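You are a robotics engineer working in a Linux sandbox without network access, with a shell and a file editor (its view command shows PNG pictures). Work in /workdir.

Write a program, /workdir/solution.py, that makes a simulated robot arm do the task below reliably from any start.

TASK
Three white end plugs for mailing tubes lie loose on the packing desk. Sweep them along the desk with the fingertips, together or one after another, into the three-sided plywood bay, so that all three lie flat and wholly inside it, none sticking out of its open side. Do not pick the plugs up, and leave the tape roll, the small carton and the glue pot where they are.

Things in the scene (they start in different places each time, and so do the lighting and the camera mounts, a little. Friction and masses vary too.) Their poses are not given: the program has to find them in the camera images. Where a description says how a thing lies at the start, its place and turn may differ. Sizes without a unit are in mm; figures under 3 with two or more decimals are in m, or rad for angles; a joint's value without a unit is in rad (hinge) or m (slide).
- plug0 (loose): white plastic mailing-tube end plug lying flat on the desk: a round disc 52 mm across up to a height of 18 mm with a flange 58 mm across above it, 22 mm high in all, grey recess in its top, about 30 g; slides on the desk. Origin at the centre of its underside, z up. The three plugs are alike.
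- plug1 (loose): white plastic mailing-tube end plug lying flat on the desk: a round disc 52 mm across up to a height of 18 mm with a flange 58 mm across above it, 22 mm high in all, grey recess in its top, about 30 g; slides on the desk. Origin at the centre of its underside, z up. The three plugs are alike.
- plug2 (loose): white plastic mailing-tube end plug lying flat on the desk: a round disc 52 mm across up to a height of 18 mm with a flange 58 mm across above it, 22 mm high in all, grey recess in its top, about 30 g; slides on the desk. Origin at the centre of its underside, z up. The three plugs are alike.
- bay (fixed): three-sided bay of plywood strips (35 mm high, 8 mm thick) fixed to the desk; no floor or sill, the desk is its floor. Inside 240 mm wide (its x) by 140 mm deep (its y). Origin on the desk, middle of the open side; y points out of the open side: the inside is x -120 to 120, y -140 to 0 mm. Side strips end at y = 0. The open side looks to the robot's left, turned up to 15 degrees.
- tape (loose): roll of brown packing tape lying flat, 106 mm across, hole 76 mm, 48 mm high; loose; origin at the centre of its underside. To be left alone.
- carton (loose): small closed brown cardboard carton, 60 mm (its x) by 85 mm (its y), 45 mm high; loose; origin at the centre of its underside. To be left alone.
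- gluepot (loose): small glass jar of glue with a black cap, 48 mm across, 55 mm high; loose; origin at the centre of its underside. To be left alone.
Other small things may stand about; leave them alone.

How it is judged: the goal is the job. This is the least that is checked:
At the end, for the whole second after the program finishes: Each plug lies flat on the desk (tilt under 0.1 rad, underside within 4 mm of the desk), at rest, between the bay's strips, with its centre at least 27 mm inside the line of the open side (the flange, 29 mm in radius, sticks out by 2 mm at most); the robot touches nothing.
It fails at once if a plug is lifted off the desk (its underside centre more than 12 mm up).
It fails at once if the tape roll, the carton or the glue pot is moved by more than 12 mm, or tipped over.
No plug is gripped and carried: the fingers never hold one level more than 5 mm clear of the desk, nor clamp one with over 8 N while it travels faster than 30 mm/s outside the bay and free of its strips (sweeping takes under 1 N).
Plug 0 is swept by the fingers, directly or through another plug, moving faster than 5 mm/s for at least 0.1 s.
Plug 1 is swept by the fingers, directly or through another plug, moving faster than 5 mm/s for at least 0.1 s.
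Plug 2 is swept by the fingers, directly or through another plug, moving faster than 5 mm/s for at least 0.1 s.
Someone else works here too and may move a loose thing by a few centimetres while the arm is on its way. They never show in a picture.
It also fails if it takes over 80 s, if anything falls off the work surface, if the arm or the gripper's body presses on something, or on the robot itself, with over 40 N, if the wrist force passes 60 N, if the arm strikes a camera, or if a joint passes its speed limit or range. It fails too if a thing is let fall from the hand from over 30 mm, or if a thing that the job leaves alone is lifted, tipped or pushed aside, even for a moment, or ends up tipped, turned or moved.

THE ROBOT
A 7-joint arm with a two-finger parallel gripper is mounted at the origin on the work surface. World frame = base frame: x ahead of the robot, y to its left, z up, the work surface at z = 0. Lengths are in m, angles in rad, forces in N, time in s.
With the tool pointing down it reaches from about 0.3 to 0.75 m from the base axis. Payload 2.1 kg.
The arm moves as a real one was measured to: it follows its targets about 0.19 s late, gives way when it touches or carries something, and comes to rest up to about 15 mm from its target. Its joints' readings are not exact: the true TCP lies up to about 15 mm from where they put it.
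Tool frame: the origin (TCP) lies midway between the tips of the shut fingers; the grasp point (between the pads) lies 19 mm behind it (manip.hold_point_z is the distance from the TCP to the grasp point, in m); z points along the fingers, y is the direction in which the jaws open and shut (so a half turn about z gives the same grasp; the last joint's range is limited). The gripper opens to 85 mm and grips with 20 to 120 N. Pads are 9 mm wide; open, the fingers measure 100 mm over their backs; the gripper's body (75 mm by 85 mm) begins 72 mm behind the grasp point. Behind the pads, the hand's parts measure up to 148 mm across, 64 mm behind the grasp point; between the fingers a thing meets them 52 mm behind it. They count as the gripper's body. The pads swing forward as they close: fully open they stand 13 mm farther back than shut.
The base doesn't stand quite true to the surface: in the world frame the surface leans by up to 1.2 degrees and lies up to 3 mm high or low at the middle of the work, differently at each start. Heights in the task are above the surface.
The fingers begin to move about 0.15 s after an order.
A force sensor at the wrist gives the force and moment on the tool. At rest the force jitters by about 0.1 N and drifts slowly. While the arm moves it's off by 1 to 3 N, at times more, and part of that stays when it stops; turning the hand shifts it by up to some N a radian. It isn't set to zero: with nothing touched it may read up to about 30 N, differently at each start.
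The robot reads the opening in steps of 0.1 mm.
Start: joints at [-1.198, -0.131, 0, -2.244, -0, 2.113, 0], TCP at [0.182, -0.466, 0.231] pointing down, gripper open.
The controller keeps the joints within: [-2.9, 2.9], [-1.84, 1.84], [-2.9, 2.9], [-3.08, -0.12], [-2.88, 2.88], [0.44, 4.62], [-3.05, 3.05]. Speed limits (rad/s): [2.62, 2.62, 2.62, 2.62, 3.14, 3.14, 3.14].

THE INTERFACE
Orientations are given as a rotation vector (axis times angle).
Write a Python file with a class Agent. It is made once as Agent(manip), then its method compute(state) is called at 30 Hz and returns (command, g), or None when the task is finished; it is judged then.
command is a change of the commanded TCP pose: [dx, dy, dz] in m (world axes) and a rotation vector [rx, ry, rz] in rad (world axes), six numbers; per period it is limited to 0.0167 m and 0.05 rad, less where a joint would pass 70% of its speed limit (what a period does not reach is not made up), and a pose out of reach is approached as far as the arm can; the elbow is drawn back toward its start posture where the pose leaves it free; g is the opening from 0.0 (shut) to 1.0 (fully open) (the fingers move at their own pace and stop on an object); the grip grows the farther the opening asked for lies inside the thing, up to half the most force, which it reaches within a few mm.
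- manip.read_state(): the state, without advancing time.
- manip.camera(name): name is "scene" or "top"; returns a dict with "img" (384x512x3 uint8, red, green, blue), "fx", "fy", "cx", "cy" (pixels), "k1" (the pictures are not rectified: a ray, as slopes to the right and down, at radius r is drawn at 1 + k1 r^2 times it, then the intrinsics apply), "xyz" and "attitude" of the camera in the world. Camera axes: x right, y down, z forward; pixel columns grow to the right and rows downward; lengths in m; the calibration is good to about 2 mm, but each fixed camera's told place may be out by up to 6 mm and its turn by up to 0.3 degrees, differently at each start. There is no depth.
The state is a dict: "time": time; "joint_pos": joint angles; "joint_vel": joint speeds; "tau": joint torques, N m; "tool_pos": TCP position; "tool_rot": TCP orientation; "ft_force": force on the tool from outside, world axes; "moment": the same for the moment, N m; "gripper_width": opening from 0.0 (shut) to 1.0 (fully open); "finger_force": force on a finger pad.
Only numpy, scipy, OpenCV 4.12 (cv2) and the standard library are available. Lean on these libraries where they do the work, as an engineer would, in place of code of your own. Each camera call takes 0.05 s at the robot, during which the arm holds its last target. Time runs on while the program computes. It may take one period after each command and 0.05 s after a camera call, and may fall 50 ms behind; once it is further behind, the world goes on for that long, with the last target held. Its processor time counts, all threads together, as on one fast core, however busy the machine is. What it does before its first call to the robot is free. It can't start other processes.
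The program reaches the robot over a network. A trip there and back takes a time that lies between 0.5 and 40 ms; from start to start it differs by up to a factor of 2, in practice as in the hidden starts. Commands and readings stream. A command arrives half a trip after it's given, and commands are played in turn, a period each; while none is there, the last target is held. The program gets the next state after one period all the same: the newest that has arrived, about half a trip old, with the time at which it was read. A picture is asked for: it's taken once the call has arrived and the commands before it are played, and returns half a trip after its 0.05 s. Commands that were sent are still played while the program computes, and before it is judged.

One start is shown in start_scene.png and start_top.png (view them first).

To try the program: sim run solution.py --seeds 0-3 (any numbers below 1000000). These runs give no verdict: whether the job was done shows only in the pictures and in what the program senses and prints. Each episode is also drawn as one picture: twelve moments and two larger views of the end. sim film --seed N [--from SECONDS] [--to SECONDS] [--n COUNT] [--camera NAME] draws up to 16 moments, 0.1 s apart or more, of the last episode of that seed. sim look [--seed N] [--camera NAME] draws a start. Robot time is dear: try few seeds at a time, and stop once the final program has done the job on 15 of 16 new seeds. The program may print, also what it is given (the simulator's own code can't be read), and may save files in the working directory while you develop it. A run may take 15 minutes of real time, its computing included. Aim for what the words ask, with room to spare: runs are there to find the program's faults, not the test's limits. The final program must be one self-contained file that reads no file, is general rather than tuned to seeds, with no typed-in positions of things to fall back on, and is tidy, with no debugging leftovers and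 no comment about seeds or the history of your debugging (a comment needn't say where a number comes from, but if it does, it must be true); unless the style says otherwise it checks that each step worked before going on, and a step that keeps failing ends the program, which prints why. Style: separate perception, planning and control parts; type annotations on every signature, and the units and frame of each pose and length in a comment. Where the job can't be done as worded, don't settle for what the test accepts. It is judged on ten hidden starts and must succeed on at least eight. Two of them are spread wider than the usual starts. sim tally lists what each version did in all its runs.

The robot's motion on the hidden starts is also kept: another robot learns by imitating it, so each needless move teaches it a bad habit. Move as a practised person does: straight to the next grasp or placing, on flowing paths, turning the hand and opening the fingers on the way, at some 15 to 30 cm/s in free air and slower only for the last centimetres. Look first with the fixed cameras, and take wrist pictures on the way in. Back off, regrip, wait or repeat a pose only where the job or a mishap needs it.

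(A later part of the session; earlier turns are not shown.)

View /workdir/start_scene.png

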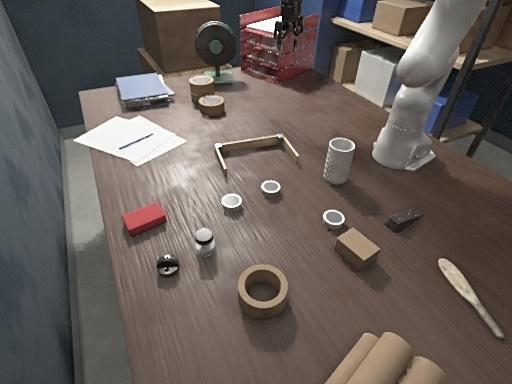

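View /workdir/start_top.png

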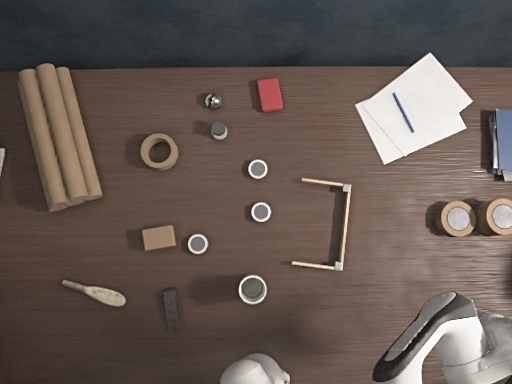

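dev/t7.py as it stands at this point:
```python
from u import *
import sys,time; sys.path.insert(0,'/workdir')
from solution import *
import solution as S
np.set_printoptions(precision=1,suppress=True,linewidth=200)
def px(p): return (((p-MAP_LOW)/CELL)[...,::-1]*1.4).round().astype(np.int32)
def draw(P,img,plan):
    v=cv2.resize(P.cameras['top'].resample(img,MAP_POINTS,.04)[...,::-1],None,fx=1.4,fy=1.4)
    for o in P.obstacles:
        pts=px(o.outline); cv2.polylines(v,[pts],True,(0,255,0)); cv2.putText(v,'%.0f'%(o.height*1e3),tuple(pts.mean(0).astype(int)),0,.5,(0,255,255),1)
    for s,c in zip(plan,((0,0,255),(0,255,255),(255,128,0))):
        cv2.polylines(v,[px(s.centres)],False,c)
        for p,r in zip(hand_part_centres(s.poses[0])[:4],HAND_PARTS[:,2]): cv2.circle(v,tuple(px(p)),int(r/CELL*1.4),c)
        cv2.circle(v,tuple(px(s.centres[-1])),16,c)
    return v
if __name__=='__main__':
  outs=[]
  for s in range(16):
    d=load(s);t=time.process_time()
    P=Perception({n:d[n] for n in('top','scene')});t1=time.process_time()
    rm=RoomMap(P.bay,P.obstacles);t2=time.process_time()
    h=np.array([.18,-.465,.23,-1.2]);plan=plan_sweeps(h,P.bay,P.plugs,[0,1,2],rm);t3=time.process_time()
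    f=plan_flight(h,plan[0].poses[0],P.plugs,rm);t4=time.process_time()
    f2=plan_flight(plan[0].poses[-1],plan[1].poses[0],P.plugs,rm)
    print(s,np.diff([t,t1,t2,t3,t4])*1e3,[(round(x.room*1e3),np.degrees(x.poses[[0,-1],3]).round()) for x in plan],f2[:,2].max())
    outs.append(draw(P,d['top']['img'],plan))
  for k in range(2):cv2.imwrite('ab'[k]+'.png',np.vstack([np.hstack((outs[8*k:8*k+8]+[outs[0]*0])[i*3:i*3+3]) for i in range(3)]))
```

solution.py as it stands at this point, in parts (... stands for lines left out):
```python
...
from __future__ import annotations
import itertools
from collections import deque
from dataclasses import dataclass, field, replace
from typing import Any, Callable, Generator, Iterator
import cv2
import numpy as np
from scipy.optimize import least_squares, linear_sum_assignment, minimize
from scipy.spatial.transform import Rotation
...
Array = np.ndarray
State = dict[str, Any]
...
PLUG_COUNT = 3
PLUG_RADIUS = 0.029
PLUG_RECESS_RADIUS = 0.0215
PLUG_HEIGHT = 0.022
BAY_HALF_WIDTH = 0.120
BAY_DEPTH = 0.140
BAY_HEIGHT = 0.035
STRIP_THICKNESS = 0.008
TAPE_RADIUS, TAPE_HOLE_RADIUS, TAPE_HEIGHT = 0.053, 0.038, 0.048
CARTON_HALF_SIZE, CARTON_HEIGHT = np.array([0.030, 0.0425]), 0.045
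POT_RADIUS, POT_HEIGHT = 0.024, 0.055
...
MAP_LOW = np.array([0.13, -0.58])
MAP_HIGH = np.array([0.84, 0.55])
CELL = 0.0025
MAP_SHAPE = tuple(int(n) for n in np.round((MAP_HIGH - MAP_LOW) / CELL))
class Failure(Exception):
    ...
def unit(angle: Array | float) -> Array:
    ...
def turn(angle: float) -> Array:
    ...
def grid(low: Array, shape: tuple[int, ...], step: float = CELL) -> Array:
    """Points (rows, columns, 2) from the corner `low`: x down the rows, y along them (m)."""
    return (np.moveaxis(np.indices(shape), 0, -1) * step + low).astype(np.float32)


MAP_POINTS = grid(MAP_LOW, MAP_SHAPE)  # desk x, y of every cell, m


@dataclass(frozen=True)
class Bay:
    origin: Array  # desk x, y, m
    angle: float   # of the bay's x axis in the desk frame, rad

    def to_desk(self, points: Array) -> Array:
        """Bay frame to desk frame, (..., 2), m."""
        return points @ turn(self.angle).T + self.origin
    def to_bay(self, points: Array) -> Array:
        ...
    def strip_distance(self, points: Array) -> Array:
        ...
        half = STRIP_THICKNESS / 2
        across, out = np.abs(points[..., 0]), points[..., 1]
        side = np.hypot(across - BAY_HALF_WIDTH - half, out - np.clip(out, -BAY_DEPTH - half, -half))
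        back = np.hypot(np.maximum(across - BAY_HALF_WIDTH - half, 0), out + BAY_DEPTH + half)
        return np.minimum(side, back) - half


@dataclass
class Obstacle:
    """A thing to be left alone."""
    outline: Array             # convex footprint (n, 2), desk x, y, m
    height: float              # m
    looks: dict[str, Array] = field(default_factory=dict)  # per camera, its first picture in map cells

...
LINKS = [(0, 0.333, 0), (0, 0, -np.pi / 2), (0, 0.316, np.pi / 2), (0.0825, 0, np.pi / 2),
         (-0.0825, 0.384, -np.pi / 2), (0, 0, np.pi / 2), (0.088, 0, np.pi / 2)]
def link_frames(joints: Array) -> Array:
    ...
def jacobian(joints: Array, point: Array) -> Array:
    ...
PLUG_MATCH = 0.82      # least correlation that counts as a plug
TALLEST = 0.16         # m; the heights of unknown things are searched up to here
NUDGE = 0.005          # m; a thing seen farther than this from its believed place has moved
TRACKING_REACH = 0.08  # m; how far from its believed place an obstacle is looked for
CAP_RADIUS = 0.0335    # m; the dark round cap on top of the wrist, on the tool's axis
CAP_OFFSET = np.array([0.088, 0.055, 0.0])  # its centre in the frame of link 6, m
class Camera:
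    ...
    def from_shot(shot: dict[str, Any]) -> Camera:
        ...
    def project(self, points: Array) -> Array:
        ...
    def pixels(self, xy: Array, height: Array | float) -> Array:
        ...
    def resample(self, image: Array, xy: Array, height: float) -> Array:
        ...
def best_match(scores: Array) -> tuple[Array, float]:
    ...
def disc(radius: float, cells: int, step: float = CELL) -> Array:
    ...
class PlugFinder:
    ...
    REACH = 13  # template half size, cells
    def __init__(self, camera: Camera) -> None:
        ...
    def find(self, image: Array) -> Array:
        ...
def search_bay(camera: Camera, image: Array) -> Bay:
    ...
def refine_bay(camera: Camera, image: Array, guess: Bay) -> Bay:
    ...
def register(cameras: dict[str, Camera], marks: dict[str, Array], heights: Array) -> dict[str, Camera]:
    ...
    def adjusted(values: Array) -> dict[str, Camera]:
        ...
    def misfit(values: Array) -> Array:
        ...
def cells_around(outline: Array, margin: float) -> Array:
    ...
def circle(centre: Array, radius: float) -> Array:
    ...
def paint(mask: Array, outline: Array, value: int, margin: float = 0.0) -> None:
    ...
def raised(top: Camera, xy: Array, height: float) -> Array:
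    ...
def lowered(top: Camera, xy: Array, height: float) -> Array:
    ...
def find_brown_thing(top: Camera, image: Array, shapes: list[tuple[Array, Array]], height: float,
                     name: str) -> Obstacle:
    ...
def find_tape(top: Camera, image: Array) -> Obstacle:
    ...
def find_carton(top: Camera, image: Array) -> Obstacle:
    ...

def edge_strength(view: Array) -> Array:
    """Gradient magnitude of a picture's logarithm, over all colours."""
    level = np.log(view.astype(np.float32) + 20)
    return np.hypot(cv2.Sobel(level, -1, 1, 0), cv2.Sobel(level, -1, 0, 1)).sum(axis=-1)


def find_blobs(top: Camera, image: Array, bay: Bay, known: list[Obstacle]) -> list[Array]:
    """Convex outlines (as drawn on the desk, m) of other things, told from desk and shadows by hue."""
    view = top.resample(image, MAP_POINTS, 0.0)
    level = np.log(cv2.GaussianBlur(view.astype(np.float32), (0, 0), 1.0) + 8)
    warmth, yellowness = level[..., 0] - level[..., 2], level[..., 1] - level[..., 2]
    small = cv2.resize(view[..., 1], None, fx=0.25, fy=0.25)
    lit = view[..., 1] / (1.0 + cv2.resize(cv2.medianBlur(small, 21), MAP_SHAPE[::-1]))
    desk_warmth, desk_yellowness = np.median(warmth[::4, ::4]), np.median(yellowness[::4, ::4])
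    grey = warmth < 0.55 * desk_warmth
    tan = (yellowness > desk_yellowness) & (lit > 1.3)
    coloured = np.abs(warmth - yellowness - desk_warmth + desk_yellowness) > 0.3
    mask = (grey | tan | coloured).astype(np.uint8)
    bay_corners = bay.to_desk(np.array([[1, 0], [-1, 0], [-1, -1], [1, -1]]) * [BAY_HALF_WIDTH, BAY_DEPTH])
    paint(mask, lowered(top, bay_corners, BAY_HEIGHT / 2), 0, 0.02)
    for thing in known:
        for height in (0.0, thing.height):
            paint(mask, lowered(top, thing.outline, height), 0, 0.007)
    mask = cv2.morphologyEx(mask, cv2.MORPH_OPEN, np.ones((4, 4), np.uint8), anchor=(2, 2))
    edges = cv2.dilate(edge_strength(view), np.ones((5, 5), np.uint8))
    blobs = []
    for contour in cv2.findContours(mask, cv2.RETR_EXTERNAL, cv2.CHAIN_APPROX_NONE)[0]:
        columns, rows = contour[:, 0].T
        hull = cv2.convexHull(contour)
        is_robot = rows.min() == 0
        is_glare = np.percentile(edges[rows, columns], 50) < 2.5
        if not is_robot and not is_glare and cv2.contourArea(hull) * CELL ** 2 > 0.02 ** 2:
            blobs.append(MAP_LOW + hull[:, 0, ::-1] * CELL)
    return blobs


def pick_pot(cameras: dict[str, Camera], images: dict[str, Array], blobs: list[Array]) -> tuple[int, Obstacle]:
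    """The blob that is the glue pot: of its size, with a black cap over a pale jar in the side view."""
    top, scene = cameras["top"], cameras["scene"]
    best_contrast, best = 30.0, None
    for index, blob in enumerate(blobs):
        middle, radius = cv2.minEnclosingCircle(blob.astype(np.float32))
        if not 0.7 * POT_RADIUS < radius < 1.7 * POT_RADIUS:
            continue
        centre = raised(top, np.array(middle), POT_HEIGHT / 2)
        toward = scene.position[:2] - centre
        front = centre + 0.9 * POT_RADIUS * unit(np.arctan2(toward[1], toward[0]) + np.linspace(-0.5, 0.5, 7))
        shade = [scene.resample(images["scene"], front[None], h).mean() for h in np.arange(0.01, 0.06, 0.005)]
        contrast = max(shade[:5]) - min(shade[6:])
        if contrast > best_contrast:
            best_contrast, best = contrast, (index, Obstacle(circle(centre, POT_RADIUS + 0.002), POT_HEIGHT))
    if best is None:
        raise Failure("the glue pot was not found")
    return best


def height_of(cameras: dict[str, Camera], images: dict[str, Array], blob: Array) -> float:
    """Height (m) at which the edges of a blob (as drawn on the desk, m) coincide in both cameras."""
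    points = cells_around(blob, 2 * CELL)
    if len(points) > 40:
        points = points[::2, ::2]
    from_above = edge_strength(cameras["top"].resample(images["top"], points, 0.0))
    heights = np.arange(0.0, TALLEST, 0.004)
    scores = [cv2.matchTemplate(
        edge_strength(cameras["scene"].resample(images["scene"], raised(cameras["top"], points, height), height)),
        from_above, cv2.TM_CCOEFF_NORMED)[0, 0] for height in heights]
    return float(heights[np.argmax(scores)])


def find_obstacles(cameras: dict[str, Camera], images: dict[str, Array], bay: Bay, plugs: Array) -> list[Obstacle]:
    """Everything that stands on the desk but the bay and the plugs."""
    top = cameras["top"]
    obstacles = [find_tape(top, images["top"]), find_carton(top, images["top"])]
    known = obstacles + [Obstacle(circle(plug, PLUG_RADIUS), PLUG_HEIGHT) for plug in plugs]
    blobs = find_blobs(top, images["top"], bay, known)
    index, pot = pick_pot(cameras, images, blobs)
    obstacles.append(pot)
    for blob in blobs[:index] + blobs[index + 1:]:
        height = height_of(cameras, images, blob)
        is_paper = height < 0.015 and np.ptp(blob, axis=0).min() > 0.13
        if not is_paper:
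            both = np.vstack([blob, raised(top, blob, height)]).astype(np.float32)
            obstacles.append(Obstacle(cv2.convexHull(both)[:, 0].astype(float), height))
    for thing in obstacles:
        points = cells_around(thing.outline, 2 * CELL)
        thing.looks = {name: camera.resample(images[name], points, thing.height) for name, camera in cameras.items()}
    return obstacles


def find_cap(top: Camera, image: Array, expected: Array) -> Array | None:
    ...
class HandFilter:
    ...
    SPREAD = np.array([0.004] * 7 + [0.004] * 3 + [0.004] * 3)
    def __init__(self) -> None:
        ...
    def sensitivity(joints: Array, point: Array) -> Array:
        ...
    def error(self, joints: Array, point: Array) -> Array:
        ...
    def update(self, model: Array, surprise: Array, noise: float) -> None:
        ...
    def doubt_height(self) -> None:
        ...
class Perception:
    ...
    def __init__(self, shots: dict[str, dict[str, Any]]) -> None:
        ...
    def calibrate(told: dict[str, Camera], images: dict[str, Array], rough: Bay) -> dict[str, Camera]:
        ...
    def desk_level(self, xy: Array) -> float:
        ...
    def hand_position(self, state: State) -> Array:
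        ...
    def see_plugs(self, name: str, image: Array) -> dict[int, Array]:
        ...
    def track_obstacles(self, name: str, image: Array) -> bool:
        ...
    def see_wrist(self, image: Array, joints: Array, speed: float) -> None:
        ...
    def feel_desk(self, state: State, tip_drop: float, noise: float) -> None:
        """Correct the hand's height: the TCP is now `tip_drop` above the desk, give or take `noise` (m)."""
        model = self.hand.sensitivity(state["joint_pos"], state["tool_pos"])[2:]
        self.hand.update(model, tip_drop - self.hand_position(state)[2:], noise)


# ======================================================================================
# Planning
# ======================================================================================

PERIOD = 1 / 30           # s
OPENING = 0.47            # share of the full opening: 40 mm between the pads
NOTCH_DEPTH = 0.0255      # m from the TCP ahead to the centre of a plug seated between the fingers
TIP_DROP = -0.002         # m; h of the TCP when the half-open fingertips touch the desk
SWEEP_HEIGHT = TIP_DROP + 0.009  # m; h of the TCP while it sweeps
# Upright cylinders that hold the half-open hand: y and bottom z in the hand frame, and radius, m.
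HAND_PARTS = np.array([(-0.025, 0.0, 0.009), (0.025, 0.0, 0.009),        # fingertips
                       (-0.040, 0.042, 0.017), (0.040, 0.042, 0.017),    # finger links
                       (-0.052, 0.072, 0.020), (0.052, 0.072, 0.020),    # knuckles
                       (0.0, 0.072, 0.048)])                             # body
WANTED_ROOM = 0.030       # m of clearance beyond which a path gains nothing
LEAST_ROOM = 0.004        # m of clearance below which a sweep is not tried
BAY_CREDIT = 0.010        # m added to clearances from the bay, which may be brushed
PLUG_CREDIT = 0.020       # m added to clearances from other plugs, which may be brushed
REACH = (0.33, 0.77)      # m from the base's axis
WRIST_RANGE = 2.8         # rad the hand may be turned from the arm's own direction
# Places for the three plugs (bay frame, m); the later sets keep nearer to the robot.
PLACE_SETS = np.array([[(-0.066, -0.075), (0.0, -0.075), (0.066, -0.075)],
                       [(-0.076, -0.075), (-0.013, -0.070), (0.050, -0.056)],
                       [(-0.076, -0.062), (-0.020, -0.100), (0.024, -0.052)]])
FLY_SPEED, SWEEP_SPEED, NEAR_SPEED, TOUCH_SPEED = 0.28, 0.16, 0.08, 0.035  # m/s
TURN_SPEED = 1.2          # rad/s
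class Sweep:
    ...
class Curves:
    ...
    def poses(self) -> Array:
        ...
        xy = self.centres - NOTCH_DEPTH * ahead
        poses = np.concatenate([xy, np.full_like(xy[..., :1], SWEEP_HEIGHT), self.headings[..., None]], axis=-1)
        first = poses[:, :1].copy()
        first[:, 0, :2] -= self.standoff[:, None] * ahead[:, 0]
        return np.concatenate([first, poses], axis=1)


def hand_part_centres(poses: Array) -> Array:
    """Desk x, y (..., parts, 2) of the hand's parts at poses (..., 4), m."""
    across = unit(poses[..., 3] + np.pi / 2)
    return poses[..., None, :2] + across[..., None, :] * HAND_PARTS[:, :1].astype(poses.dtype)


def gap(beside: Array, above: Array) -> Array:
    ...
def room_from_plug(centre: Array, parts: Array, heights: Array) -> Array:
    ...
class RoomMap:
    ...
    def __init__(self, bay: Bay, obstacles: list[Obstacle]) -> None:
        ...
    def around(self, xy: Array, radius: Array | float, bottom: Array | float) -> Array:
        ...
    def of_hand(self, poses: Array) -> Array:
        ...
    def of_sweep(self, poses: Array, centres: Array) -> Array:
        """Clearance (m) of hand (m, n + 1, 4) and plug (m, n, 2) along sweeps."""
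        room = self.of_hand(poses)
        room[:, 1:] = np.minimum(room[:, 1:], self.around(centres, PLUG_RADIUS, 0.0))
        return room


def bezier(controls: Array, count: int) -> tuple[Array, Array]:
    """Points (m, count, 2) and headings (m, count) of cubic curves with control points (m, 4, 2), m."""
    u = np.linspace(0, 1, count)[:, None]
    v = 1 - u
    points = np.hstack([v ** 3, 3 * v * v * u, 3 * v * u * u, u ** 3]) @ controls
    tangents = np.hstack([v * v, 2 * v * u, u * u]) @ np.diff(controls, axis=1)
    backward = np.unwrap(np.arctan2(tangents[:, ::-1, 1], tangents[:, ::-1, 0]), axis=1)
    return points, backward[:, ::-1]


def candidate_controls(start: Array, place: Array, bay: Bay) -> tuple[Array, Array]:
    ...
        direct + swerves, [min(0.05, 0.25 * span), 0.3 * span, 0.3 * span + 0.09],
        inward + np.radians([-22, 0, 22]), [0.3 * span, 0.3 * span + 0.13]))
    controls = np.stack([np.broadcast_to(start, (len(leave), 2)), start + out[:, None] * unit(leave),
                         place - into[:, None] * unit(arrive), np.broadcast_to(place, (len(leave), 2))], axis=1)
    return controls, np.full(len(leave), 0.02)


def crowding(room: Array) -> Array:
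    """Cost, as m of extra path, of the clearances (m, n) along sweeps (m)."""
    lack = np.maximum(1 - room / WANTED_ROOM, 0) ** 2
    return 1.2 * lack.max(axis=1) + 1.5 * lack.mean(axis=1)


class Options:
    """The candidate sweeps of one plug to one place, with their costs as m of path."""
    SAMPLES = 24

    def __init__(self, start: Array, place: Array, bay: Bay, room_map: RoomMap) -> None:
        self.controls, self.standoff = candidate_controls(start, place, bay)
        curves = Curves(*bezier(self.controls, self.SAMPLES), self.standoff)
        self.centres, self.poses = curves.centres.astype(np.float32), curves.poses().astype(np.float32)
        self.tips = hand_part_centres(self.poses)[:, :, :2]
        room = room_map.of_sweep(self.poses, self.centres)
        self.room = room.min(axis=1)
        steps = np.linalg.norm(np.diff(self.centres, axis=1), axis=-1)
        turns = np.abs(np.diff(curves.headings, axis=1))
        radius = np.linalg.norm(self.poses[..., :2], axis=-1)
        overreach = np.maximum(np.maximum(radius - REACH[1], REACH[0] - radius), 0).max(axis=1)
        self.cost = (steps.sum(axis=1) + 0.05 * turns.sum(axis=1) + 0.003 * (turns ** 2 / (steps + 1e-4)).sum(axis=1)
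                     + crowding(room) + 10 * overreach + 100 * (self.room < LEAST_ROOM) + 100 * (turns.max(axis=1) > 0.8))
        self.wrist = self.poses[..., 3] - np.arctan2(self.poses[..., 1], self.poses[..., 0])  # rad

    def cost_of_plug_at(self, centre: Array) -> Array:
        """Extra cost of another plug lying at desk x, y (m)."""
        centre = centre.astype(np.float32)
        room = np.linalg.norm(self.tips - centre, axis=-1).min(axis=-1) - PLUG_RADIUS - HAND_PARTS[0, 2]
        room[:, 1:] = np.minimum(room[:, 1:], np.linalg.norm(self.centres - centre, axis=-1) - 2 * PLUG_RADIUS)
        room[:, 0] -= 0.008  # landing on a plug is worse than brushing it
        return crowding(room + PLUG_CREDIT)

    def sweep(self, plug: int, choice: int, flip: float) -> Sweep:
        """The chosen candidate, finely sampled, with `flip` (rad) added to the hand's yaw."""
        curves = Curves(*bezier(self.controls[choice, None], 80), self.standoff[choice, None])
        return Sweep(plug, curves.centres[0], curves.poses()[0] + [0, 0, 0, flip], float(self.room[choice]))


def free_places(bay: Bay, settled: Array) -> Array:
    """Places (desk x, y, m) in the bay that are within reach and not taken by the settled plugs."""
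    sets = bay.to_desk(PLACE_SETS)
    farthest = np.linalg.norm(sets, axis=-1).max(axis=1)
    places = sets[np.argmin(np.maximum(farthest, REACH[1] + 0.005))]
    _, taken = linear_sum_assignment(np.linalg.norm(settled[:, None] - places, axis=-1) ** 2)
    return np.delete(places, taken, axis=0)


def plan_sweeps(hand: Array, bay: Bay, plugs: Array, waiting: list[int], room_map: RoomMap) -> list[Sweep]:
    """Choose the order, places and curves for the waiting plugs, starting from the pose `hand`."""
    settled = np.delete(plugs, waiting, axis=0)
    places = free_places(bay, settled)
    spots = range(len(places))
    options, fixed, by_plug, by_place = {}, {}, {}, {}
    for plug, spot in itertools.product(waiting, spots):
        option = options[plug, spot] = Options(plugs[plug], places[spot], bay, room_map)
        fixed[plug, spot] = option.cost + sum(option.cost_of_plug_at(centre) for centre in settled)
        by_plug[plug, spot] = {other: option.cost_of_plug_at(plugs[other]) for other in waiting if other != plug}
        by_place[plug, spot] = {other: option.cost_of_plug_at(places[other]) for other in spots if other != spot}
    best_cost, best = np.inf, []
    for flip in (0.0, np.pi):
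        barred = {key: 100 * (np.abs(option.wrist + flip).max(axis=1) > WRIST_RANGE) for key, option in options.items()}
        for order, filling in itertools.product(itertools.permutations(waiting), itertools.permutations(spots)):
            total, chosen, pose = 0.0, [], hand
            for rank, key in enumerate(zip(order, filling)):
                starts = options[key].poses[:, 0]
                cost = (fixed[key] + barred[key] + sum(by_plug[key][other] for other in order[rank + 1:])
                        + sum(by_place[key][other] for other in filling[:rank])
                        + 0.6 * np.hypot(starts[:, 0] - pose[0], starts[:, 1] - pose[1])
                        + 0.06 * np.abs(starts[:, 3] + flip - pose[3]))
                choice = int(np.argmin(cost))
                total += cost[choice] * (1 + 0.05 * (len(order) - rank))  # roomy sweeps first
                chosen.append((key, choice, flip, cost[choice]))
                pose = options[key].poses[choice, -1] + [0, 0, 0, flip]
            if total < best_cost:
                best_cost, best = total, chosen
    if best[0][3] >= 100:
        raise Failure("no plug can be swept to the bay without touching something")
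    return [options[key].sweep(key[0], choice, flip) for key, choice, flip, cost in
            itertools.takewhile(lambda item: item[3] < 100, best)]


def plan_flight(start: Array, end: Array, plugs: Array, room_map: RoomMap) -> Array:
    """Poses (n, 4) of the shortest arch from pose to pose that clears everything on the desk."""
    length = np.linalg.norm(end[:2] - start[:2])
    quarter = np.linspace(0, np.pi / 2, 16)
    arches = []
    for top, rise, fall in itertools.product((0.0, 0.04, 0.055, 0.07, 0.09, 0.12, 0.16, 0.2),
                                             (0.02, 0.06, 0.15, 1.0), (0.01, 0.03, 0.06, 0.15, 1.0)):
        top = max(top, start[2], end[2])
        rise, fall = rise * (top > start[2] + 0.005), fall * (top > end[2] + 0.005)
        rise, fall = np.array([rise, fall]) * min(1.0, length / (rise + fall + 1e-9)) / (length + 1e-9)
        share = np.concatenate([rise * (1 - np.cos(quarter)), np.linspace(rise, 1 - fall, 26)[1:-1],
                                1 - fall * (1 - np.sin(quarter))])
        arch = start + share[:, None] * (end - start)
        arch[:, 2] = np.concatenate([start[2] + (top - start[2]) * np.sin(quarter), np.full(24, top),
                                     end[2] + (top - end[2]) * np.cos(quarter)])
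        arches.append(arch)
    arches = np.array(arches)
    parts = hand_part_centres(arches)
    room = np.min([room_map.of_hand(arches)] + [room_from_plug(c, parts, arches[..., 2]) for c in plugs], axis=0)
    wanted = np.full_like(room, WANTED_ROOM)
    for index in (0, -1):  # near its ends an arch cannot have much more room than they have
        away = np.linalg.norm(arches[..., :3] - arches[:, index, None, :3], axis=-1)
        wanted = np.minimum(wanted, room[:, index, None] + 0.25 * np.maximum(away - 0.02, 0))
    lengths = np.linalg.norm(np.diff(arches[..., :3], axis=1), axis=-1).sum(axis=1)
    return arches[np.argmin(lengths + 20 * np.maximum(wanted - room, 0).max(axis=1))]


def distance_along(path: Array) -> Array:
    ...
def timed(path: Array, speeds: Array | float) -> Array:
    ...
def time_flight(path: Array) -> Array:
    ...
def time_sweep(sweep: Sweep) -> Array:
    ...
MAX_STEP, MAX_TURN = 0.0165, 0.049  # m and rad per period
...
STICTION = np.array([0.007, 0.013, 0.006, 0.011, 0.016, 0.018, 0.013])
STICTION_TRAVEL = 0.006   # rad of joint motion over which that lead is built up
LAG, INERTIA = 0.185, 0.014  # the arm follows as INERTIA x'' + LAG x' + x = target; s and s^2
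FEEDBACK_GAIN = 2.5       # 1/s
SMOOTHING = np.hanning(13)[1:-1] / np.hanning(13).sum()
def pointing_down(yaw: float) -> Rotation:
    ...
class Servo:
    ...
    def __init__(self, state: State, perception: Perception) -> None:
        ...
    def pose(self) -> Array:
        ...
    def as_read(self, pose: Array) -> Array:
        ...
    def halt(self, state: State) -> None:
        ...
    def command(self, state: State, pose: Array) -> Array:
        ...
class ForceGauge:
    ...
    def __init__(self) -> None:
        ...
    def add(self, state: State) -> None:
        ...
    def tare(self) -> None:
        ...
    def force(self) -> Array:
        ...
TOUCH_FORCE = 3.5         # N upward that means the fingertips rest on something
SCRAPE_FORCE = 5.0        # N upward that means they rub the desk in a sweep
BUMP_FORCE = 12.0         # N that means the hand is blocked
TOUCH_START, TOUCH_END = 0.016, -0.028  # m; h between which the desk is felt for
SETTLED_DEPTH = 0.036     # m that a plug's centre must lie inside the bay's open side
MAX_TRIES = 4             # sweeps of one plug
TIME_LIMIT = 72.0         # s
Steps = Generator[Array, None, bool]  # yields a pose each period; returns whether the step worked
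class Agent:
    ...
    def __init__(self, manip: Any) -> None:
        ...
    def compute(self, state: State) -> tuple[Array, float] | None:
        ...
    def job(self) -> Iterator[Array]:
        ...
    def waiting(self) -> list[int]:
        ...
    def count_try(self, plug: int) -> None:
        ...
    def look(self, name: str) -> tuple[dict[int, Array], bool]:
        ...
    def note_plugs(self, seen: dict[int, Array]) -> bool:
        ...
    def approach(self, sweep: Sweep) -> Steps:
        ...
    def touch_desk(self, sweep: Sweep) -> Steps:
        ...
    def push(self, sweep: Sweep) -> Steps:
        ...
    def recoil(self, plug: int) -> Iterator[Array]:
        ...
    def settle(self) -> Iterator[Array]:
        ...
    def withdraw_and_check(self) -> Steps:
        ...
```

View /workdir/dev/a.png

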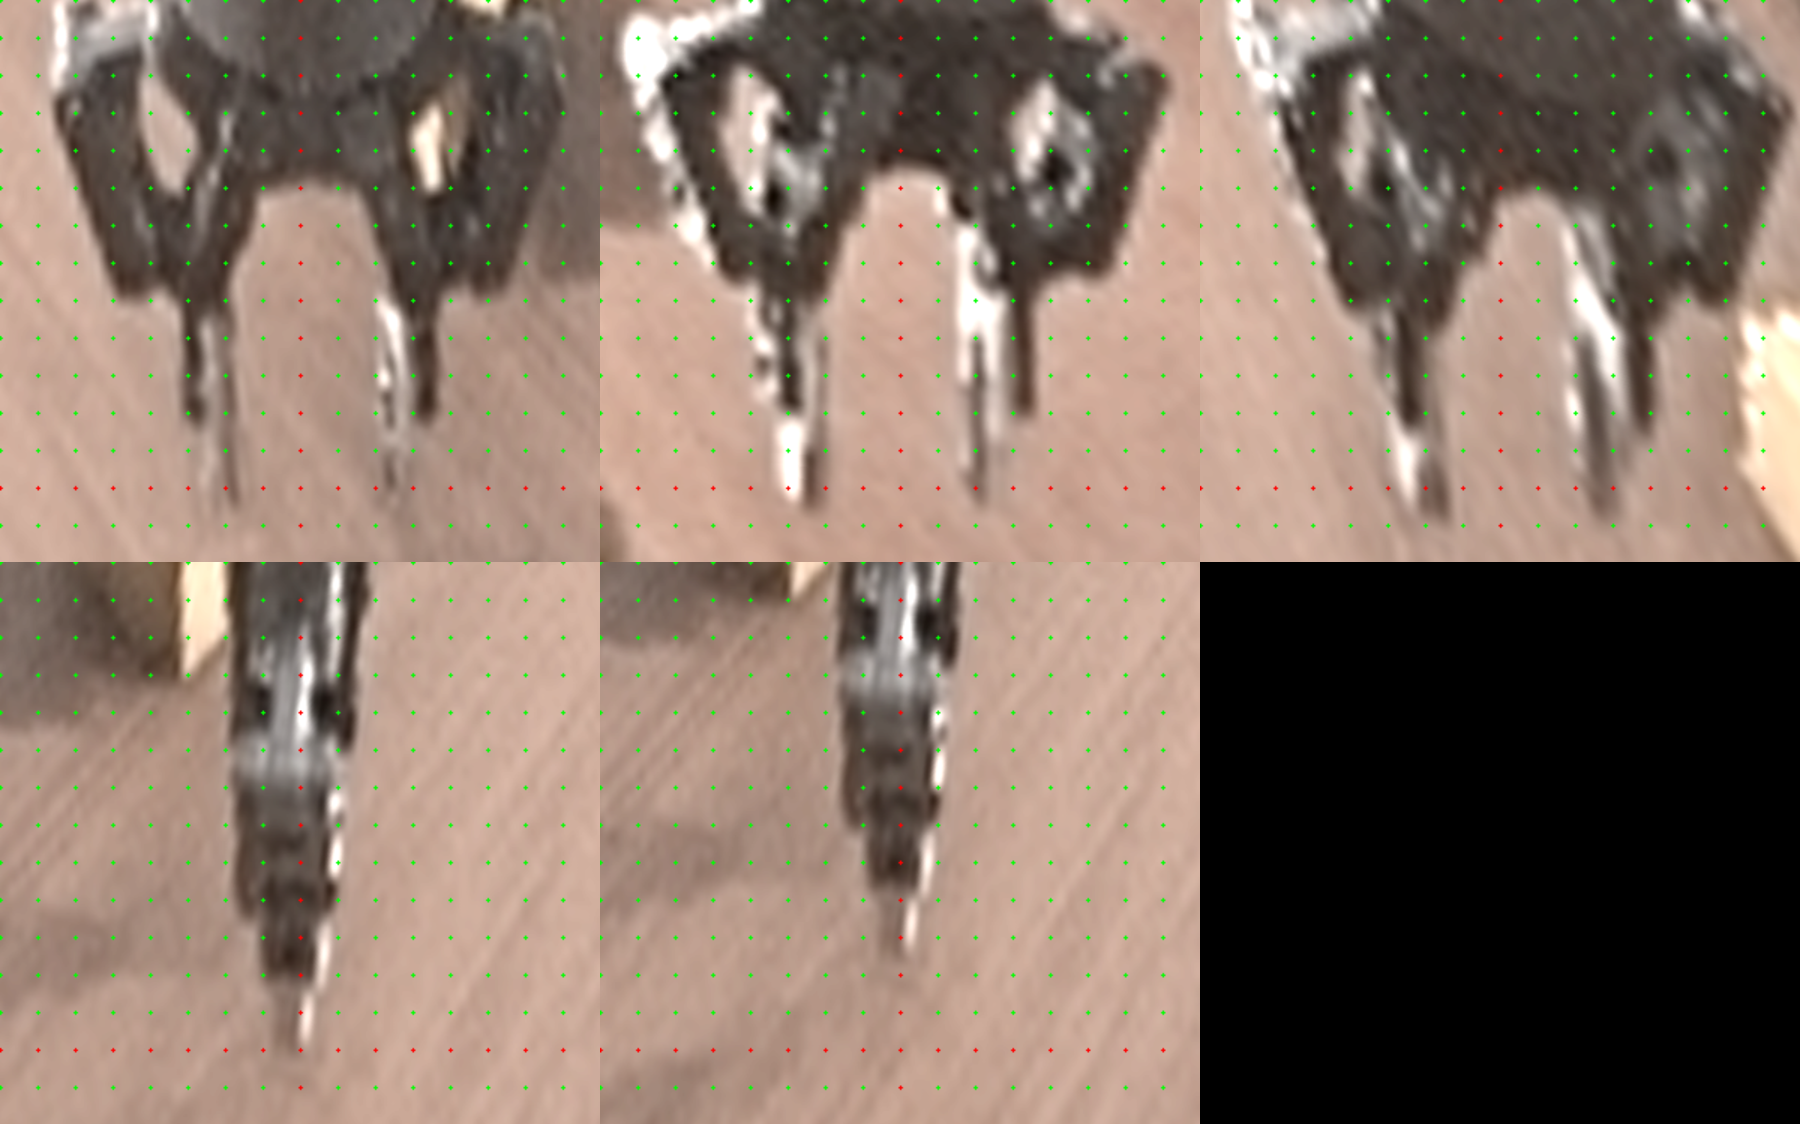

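```bash
cd /workdir/dev; python3 - <<'E'
s=open('../solution.py').read()
def rep(a,b):
    global s
    assert s.count(a)==1,a; s=s.replace(a,b)
def between(a,b,new):
    global s
    i=s.index(a);j=s.index(b,i);s=s[:i]+new+s[j:]
between('    small = cv2.resize(view[..., 1]','    mask = (grey','''    desk_warmth, desk_yellowness, desk_level = (local_median(x) for x in (warmth, yellowness, level[..., 1] / 8))
    grey = warmth < 0.5 * desk_warmth
    tan = (yellowness > desk_yellowness) & (level[..., 1] > 8 * desk_level + 0.25)
    coloured = np.abs(warmth - yellowness - desk_warmth + desk_yellowness) > 0.3
''')
rep('def find_blobs(','''def local_median(values: Array) -> Array:
    """Median, over some 30 cm around each cell, of a map whose values lie between 0 and 1."""
    coarse = np.clip(cv2.resize(values, None, fx=0.25, fy=0.25, interpolation=cv2.INTER_AREA) * 255, 0, 255)
    mirrored = np.pad(np.round(coarse).astype(np.uint8), 15, mode="reflect")
    return cv2.resize(cv2.medianBlur(mirrored, 31)[15:-15, 15:-15] / np.float32(255), MAP_SHAPE[::-1])


def find_blobs(''')
rep("edges = cv2.dilate(edge_strength(view), np.ones((5, 5), np.uint8))","edges = cv2.dilate(edge_strength(cv2.GaussianBlur(view, (0, 0), 1.5)), np.ones((5, 5), np.uint8))")
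rep("np.percentile(edges[rows, columns], 50) < 2.5","np.median(edges[rows, columns]) < 0.0")
rep("            blobs.append(MAP_LOW","            DBG.append((np.median(edges[rows, columns]),(MAP_LOW+np.array([rows.mean(),columns.mean()])*CELL).round(2)))\n            blobs.append(MAP_LOW")
between('def pick_pot','def height_of','DBG=[]\n')
between('    blobs = find_blobs(top','    for thing in obstacles:\n        points','''    pots = 0
    for blob in find_blobs(top, images["top"], bay, known):
        middle, radius = cv2.minEnclosingCircle(blob.astype(np.float32))
        if 0.6 * POT_RADIUS < radius < 1.6 * POT_RADIUS:  # the glue pot, or a thing that could be taken for it
            centre = raised(top, np.array(middle), POT_HEIGHT / 2)
            obstacles.append(Obstacle(circle(centre, max(POT_RADIUS + 0.001, radius - 0.007)), POT_HEIGHT))
            pots += 1
            continue
        height = height_of(cameras, images, blob)
        is_paper = height < 0.015 and np.ptp(blob, axis=0).min() > 0.13
        if not is_paper:
            both = np.vstack([blob, raised(top, blob, height)]).astype(np.float32)
            obstacles.append(Obstacle(cv2.convexHull(both)[:, 0].astype(float), height))
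    if not pots:
        raise Failure("the glue pot was not found in the top picture")
''')
rep("(-0.040, 0.042, 0.017), (0.040, 0.042, 0.017)","(-0.038, 0.058, 0.017), (0.038, 0.058, 0.017)")
rep("(-0.052, 0.072, 0.020), (0.052, 0.072, 0.020)","(-0.052, 0.080, 0.020), (0.052, 0.080, 0.020)")
rep("(-0.025, 0.0, 0.009), (0.025, 0.0, 0.009),        #","(-0.026, 0.0, 0.009), (0.026, 0.0, 0.009),        #")
between('@dataclass\nclass Curves','def hand_part_centres','')
between('def bezier(','def free_places','''def crowding(room: Array) -> Array:
    """Cost, as m of extra path, of the clearances (m, n) along sweeps (m)."""
    lack = np.maximum(1 - room / WANTED_ROOM, 0) ** 2
    return 1.2 * lack.max(axis=1) + 1.5 * lack.mean(axis=1)


class Curves:
    """Candidate sweeps of one plug along cubic Bezier curves, with their costs as m of path.

    A row of `shapes` holds: the headings at the start and at the place (rad), the lengths of the two
    handles (m), the hand's skew from the heading at the start (rad) and its stand-off from the plug (m).
    """
    STEP = np.array([0.2, 0.12, 0.03, 0.04, 0.2, 0.004])  # by how much each is varied in a search

    def __init__(self, start: Array, place: Array, shapes: Array, room_map: RoomMap, count: int = 24) -> None:
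        self.start, self.place, self.shapes = start, place, shapes
        leave, arrive, out, into, skew, standoff = shapes.T[..., None]
        controls = np.stack(np.broadcast_arrays(start, start + out * unit(leave[:, 0]),
                                                place - into * unit(arrive[:, 0]), place), axis=1)
        u = np.linspace(0, 1, count)[:, None]
        v = 1 - u
        centres = np.hstack([v ** 3, 3 * v * v * u, 3 * v * u * u, u ** 3]) @ controls
        tangents = np.hstack([v * v, 2 * v * u, u * u]) @ np.diff(controls, axis=1)
        headings = np.unwrap(np.arctan2(tangents[:, ::-1, 1], tangents[:, ::-1, 0]), axis=1)[:, ::-1]
        yaws = headings + skew * np.cos(u.T * np.pi / 2) ** 2
        xy = centres - NOTCH_DEPTH * unit(yaws)
        poses = np.dstack([xy, np.full_like(yaws, SWEEP_HEIGHT), yaws])
        poses = np.concatenate([poses[:, :1], poses], axis=1)
        poses[:, 0, :2] -= standoff * unit(yaws[:, 0])
        self.centres, self.poses = centres.astype(np.float32), poses.astype(np.float32)
        self.tips = hand_part_centres(self.poses)[:, :, :2]
        self.wrist = poses[..., 3] - np.arctan2(poses[..., 1], poses[..., 0])  # rad from the arm's direction

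        room = room_map.of_sweep(self.poses, self.centres)
        self.room = room.min(axis=1)
        steps = np.linalg.norm(np.diff(centres, axis=1), axis=-1)
        turns = np.abs(np.diff(yaws, axis=1))
        radius = np.linalg.norm(xy, axis=-1)
        overreach = np.maximum(np.maximum(radius - REACH[1], REACH[0] - radius), 0).max(axis=1)
        self.cost = (steps.sum(axis=1) + 0.05 * turns.sum(axis=1) + 0.003 * (turns ** 2 / (steps + 1e-4)).sum(axis=1)
                     + crowding(room) + 10 * overreach + BARRED * (turns.max(axis=1) > 0.8)
                     + 0.5 * skew[:, 0] ** 2 + 15 * (STANDOFF[1] - standoff[:, 0]))

    def cost_of_plug_at(self, centre: Array) -> Array:
        """Extra cost of another plug lying at desk x, y (m)."""
        x, y = centre.astype(np.float32)
        room = np.hypot(self.tips[..., 0] - x, self.tips[..., 1] - y).min(axis=-1) - PLUG_RADIUS - HAND_PARTS[0, 2]
        room[:, 1:] = np.minimum(room[:, 1:], np.hypot(self.centres[..., 0] - x, self.centres[..., 1] - y) - 2 * PLUG_RADIUS)
        room[:, 0] -= 0.008  # landing on a plug is worse than brushing it
        return crowding(room + PLUG_CREDIT)

    def cost_of_hand(self, pose: Array, flip: float) -> Array:
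        """Extra cost of coming from `pose` and of sweeping with `flip` (rad) added to the hand's yaw."""
        starts = self.poses[:, 0]
        return (0.6 * np.hypot(starts[:, 0] - pose[0], starts[:, 1] - pose[1])
                + 0.06 * np.abs(starts[:, 3] + flip - pose[3])
                + BARRED * (np.abs(self.wrist + flip).max(axis=1) > WRIST_RANGE))


def coarse_shapes(start: Array, place: Array, bay: Bay) -> Array:
    """A spread of curve shapes from a plug to a place (desk x, y, m)."""
    span = max(np.linalg.norm(place - start), 0.04)
    swerves = np.radians([0, *(side * angle for angle in (12, 28, 48, 72, 100, 130) for side in (1, -1))])
    axes = np.meshgrid(np.arctan2(*(place - start)[::-1]) + swerves, bay.angle + np.radians([-110, -90, -70]),
                       [0.3 * span, 0.3 * span + 0.09], [0.3 * span, 0.3 * span + 0.13], 0.0, STANDOFF[1])
    return np.column_stack([axis.ravel() for axis in axes])


def refine_sweep(plug: int, coarse: Curves, others: list[Array], pose: Array, flip: float, bay: Bay,
                 room_map: RoomMap) -> Sweep:
    """Improve the best coarse curves by random search; `others` are the other plugs (desk x, y, m)."""
    inward = bay.angle - np.pi / 2
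    low = [-np.inf, inward - 0.4, 0.015, 0.015, -MAX_SKEW, STANDOFF[0]]
    high = [np.inf, inward + 0.4, 0.4, 0.5, MAX_SKEW, STANDOFF[1]]
    random = np.random.default_rng(0)
    curves = coarse
    for kept, scale in ((12, 1.5), (6, 1.0), (3, 0.5), (1, 0.0)):
        cost = curves.cost + curves.cost_of_hand(pose, flip) + sum(curves.cost_of_plug_at(other) for other in others)
        shapes = curves.shapes[np.argsort(cost)[:kept]]
        if scale:
            varied = np.repeat(shapes, 180 // kept, axis=0) + scale * Curves.STEP * random.normal(size=(180, 6))
            curves = Curves(coarse.start, coarse.place, np.vstack([shapes, np.clip(varied, low, high)]), room_map)
    best = Curves(coarse.start, coarse.place, shapes, room_map, 80)
    return Sweep(plug, best.centres[0], best.poses[0] + [0, 0, 0, flip],
                 float(best.room[0]) if cost.min() < BARRED else -np.inf)


''')
between('def plan_sweeps(','def plan_flight','''def plan_sweeps(hand: Array, bay: Bay, plugs: Array, waiting: list[int], room_map: RoomMap) -> list[Sweep]:
    """Choose the order, places and curves for the waiting plugs, starting from the pose `hand`."""
    settled = np.delete(plugs, waiting, axis=0)
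    places = free_places(bay, settled)
    spots = range(len(places))
    curves, fixed, by_plug, by_place = {}, {}, {}, {}
    for plug, spot in itertools.product(waiting, spots):
        option = Curves(plugs[plug], places[spot], coarse_shapes(plugs[plug], places[spot], bay), room_map)
        curves[plug, spot] = option
        fixed[plug, spot] = option.cost + sum(option.cost_of_plug_at(centre) for centre in settled)
        by_plug[plug, spot] = {other: option.cost_of_plug_at(plugs[other]) for other in waiting if other != plug}
        by_place[plug, spot] = {other: option.cost_of_plug_at(places[other]) for other in spots if other != spot}

    def total_cost(choice: tuple[float, tuple[int, ...], tuple[int, ...]]) -> float:
        flip, order, filling = choice
        total, pose = 0.0, hand
        for rank, key in enumerate(zip(order, filling)):
            cost = (fixed[key] + curves[key].cost_of_hand(pose, flip)
                    + sum(by_plug[key][other] for other in order[rank + 1:])
                    + sum(by_place[key][other] for other in filling[:rank]))
            total += cost.min() * (1 + 0.05 * (len(order) - rank))  # roomy sweeps first
            pose = curves[key].poses[cost.argmin(), -1] + [0, 0, 0, flip]
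        return total

    flip, order, filling = min(itertools.product((0.0, np.pi), itertools.permutations(waiting),
                                                 itertools.permutations(spots)), key=total_cost)
    sweeps, lying = [], plugs.copy()
    for plug, spot in zip(order, filling):
        sweep = refine_sweep(plug, curves[plug, spot], list(np.delete(lying, plug, axis=0)), hand, flip, bay, room_map)
        if sweep.room < LEAST_ROOM:
            break
        sweeps.append(sweep)
        lying[plug], hand = places[spot], sweep.poses[-1]
    if not sweeps:
        raise Failure("a plug cannot be swept to the bay without touching something")
    return sweeps


''')
rep('''REACH = (0.33''','''STANDOFF = (0.012, 0.020)  # m; least and usual distance of the hand behind its seat on a plug when it lands
MAX_SKEW = 0.45           # rad between the hand and the plug's way at which the plug stays seated
BARRED = 100.0            # cost of what cannot be done
REACH = (0.33''')
open('../solution.py','w').write(s)
E
sed -i 's/^    outs.append(draw/    print("      ",[(round(float(a),1),*b) for a,b in sorted(S.DBG,key=lambda a:a[0])[:3]].__repr__().replace("np.float64",""));S.DBG.clear()\n&/' t7.py; OMP_NUM_THREADS=1 python3 t7.py
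```

View /workdir/dev/b.png

```text
0 [269.4   8.9 102.8  17.2] [(46, array([-69., -81.])), (26, array([ -95., -104.])), (29, array([ -93., -102.]))] 0.055
       [(3.0, (0.25), (0.46)), (3.0, (0.65), (0.52)), (3.3, (0.82), (-0.05))]
1 [269.1   7.5 103.8  16.6] [(29, array([-12., -55.])), (29, array([-68., -77.])), (30, array([-91., -80.]))] 0.055
       [(1.0, (0.21), (0.26)), (1.2, (0.58), (0.54)), (2.2, (0.82), (-0.05))]
2 [276.3   9.1 109.1  16.8] [(38, array([-67., -79.])), (29, array([ -80., -102.])), (29, array([ -82., -101.]))] 0.055
       [(1.8, (0.65), (0.53)), (2.2, (0.82), (-0.05)), (3.2, (0.78), (0.1))]
3 [301.8   9.2 111.3  17.3] [(46, array([-72., -81.])), (27, array([-83., -88.])), (29, array([-91., -90.]))] 0.055
       [(1.0, (0.74), (-0.42)), (1.3, (0.21), (0.25)), (1.8, (0.65), (0.53))]
4 [252.4   7.1 109.1  17.2] [(35, array([-68., -79.])), (46, array([-90., -95.])), (29, array([-102., -102.]))] 0.055
       [(1.2, (0.2), (0.25)), (1.7, (0.59), (0.54)), (2.1, (0.82), (-0.05))]
5 [268.7  10.4 110.1  17.2] [(46, array([-92., -98.])), (30, array([-110.,  -98.])), (17, array([-118.,  -95.]))] 0.055
       [(2.8, (0.82), (-0.05)), (3.2, (0.78), (-0.48)), (3.4, (0.76), (0.09))]
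6 [249.7   7.2 107.4  17.1] [(35, array([-68., -68.])), (24, array([-108.,  -89.])), (29, array([-91., -91.]))] 0.055
       [(0.0, (0.82), (-0.56)), (0.5, (0.81), (-0.37)), (1.0, (0.2), (0.25))]
7 [252.6   9.6 107.3  17.1] [(35, array([-109., -113.])), (26, array([-116.,  -99.])), (26, array([-79., -96.]))] 0.055
       [(2.6, (0.65), (0.52)), (2.7, (0.82), (-0.05)), (3.0, (0.71), (0.09))]
8 [221.9   5.9 105.5  16.2] [(29, array([-70., -82.])), (28, array([-99., -59.])), (16, array([-136.,  -83.]))] 0.055
       [(1.9, (0.66), (0.52)), (3.5, (0.82), (-0.06)), (3.8, (0.79), (-0.48))]
9 [230.8   5.7 102.6  16. ] [(46, array([-68., -73.])), (30, array([-75., -79.])), (26, array([-68., -82.]))] 0.055
       [(2.6, (0.82), (-0.05)), (3.7, (0.79), (-0.48)), (3.8, (0.76), (0.11))]
10 [237.4   6.  109.4  16.2] [(33, array([-64., -77.])), (29, array([ -89., -101.])), (29, array([-93., -99.]))] 0.055
       [(0.6, (0.73), (-0.41)), (1.4, (0.21), (0.26)), (2.0, (0.65), (0.53))]
11 [241.7   6.5 107.   17.5] [(34, array([-84., -93.])), (24, array([-129.,  -88.])), (29, array([ -89., -104.]))] 0.055
       [(2.1, (0.82), (-0.05)), (3.0, (0.65), (0.52)), (3.3, (0.78), (-0.48))]
12 [238.3   7.1 101.3  15.3] [(46, array([-75., -86.])), (19, array([-34., -97.])), (21, array([-96., -99.]))] 0.055
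       [(1.0, (0.21), (0.25)), (1.2, (0.63), (0.52)), (1.7, (0.82), (-0.05))]
13 [257.4   5.9 101.8  17.6] [(35, array([-67., -74.])), (24, array([-60., -74.])), (24, array([-47., -96.]))] 0.055
       [(1.2, (0.64), (0.52)), (1.9, (0.82), (-0.05)), (2.6, (0.79), (-0.48))]
14 [230.4   5.7 100.7  16.1] [(35, array([ -93., -103.])), (46, array([-107., -103.])), (28, array([-102.,  -79.]))] 0.055
       [(1.5, (0.21), (0.26)), (1.8, (0.82), (-0.05)), (2.8, (0.64), (0.53))]
15 [230.7   8.1 103.7  16.2] [(32, array([-91., -97.])), (46, array([-100., -102.])), (29, array([ -88., -105.]))] 0.055
       [(1.3, (0.2), (0.25)), (1.9, (0.65), (0.53)), (2.3, (0.82), (-0.05))]
```

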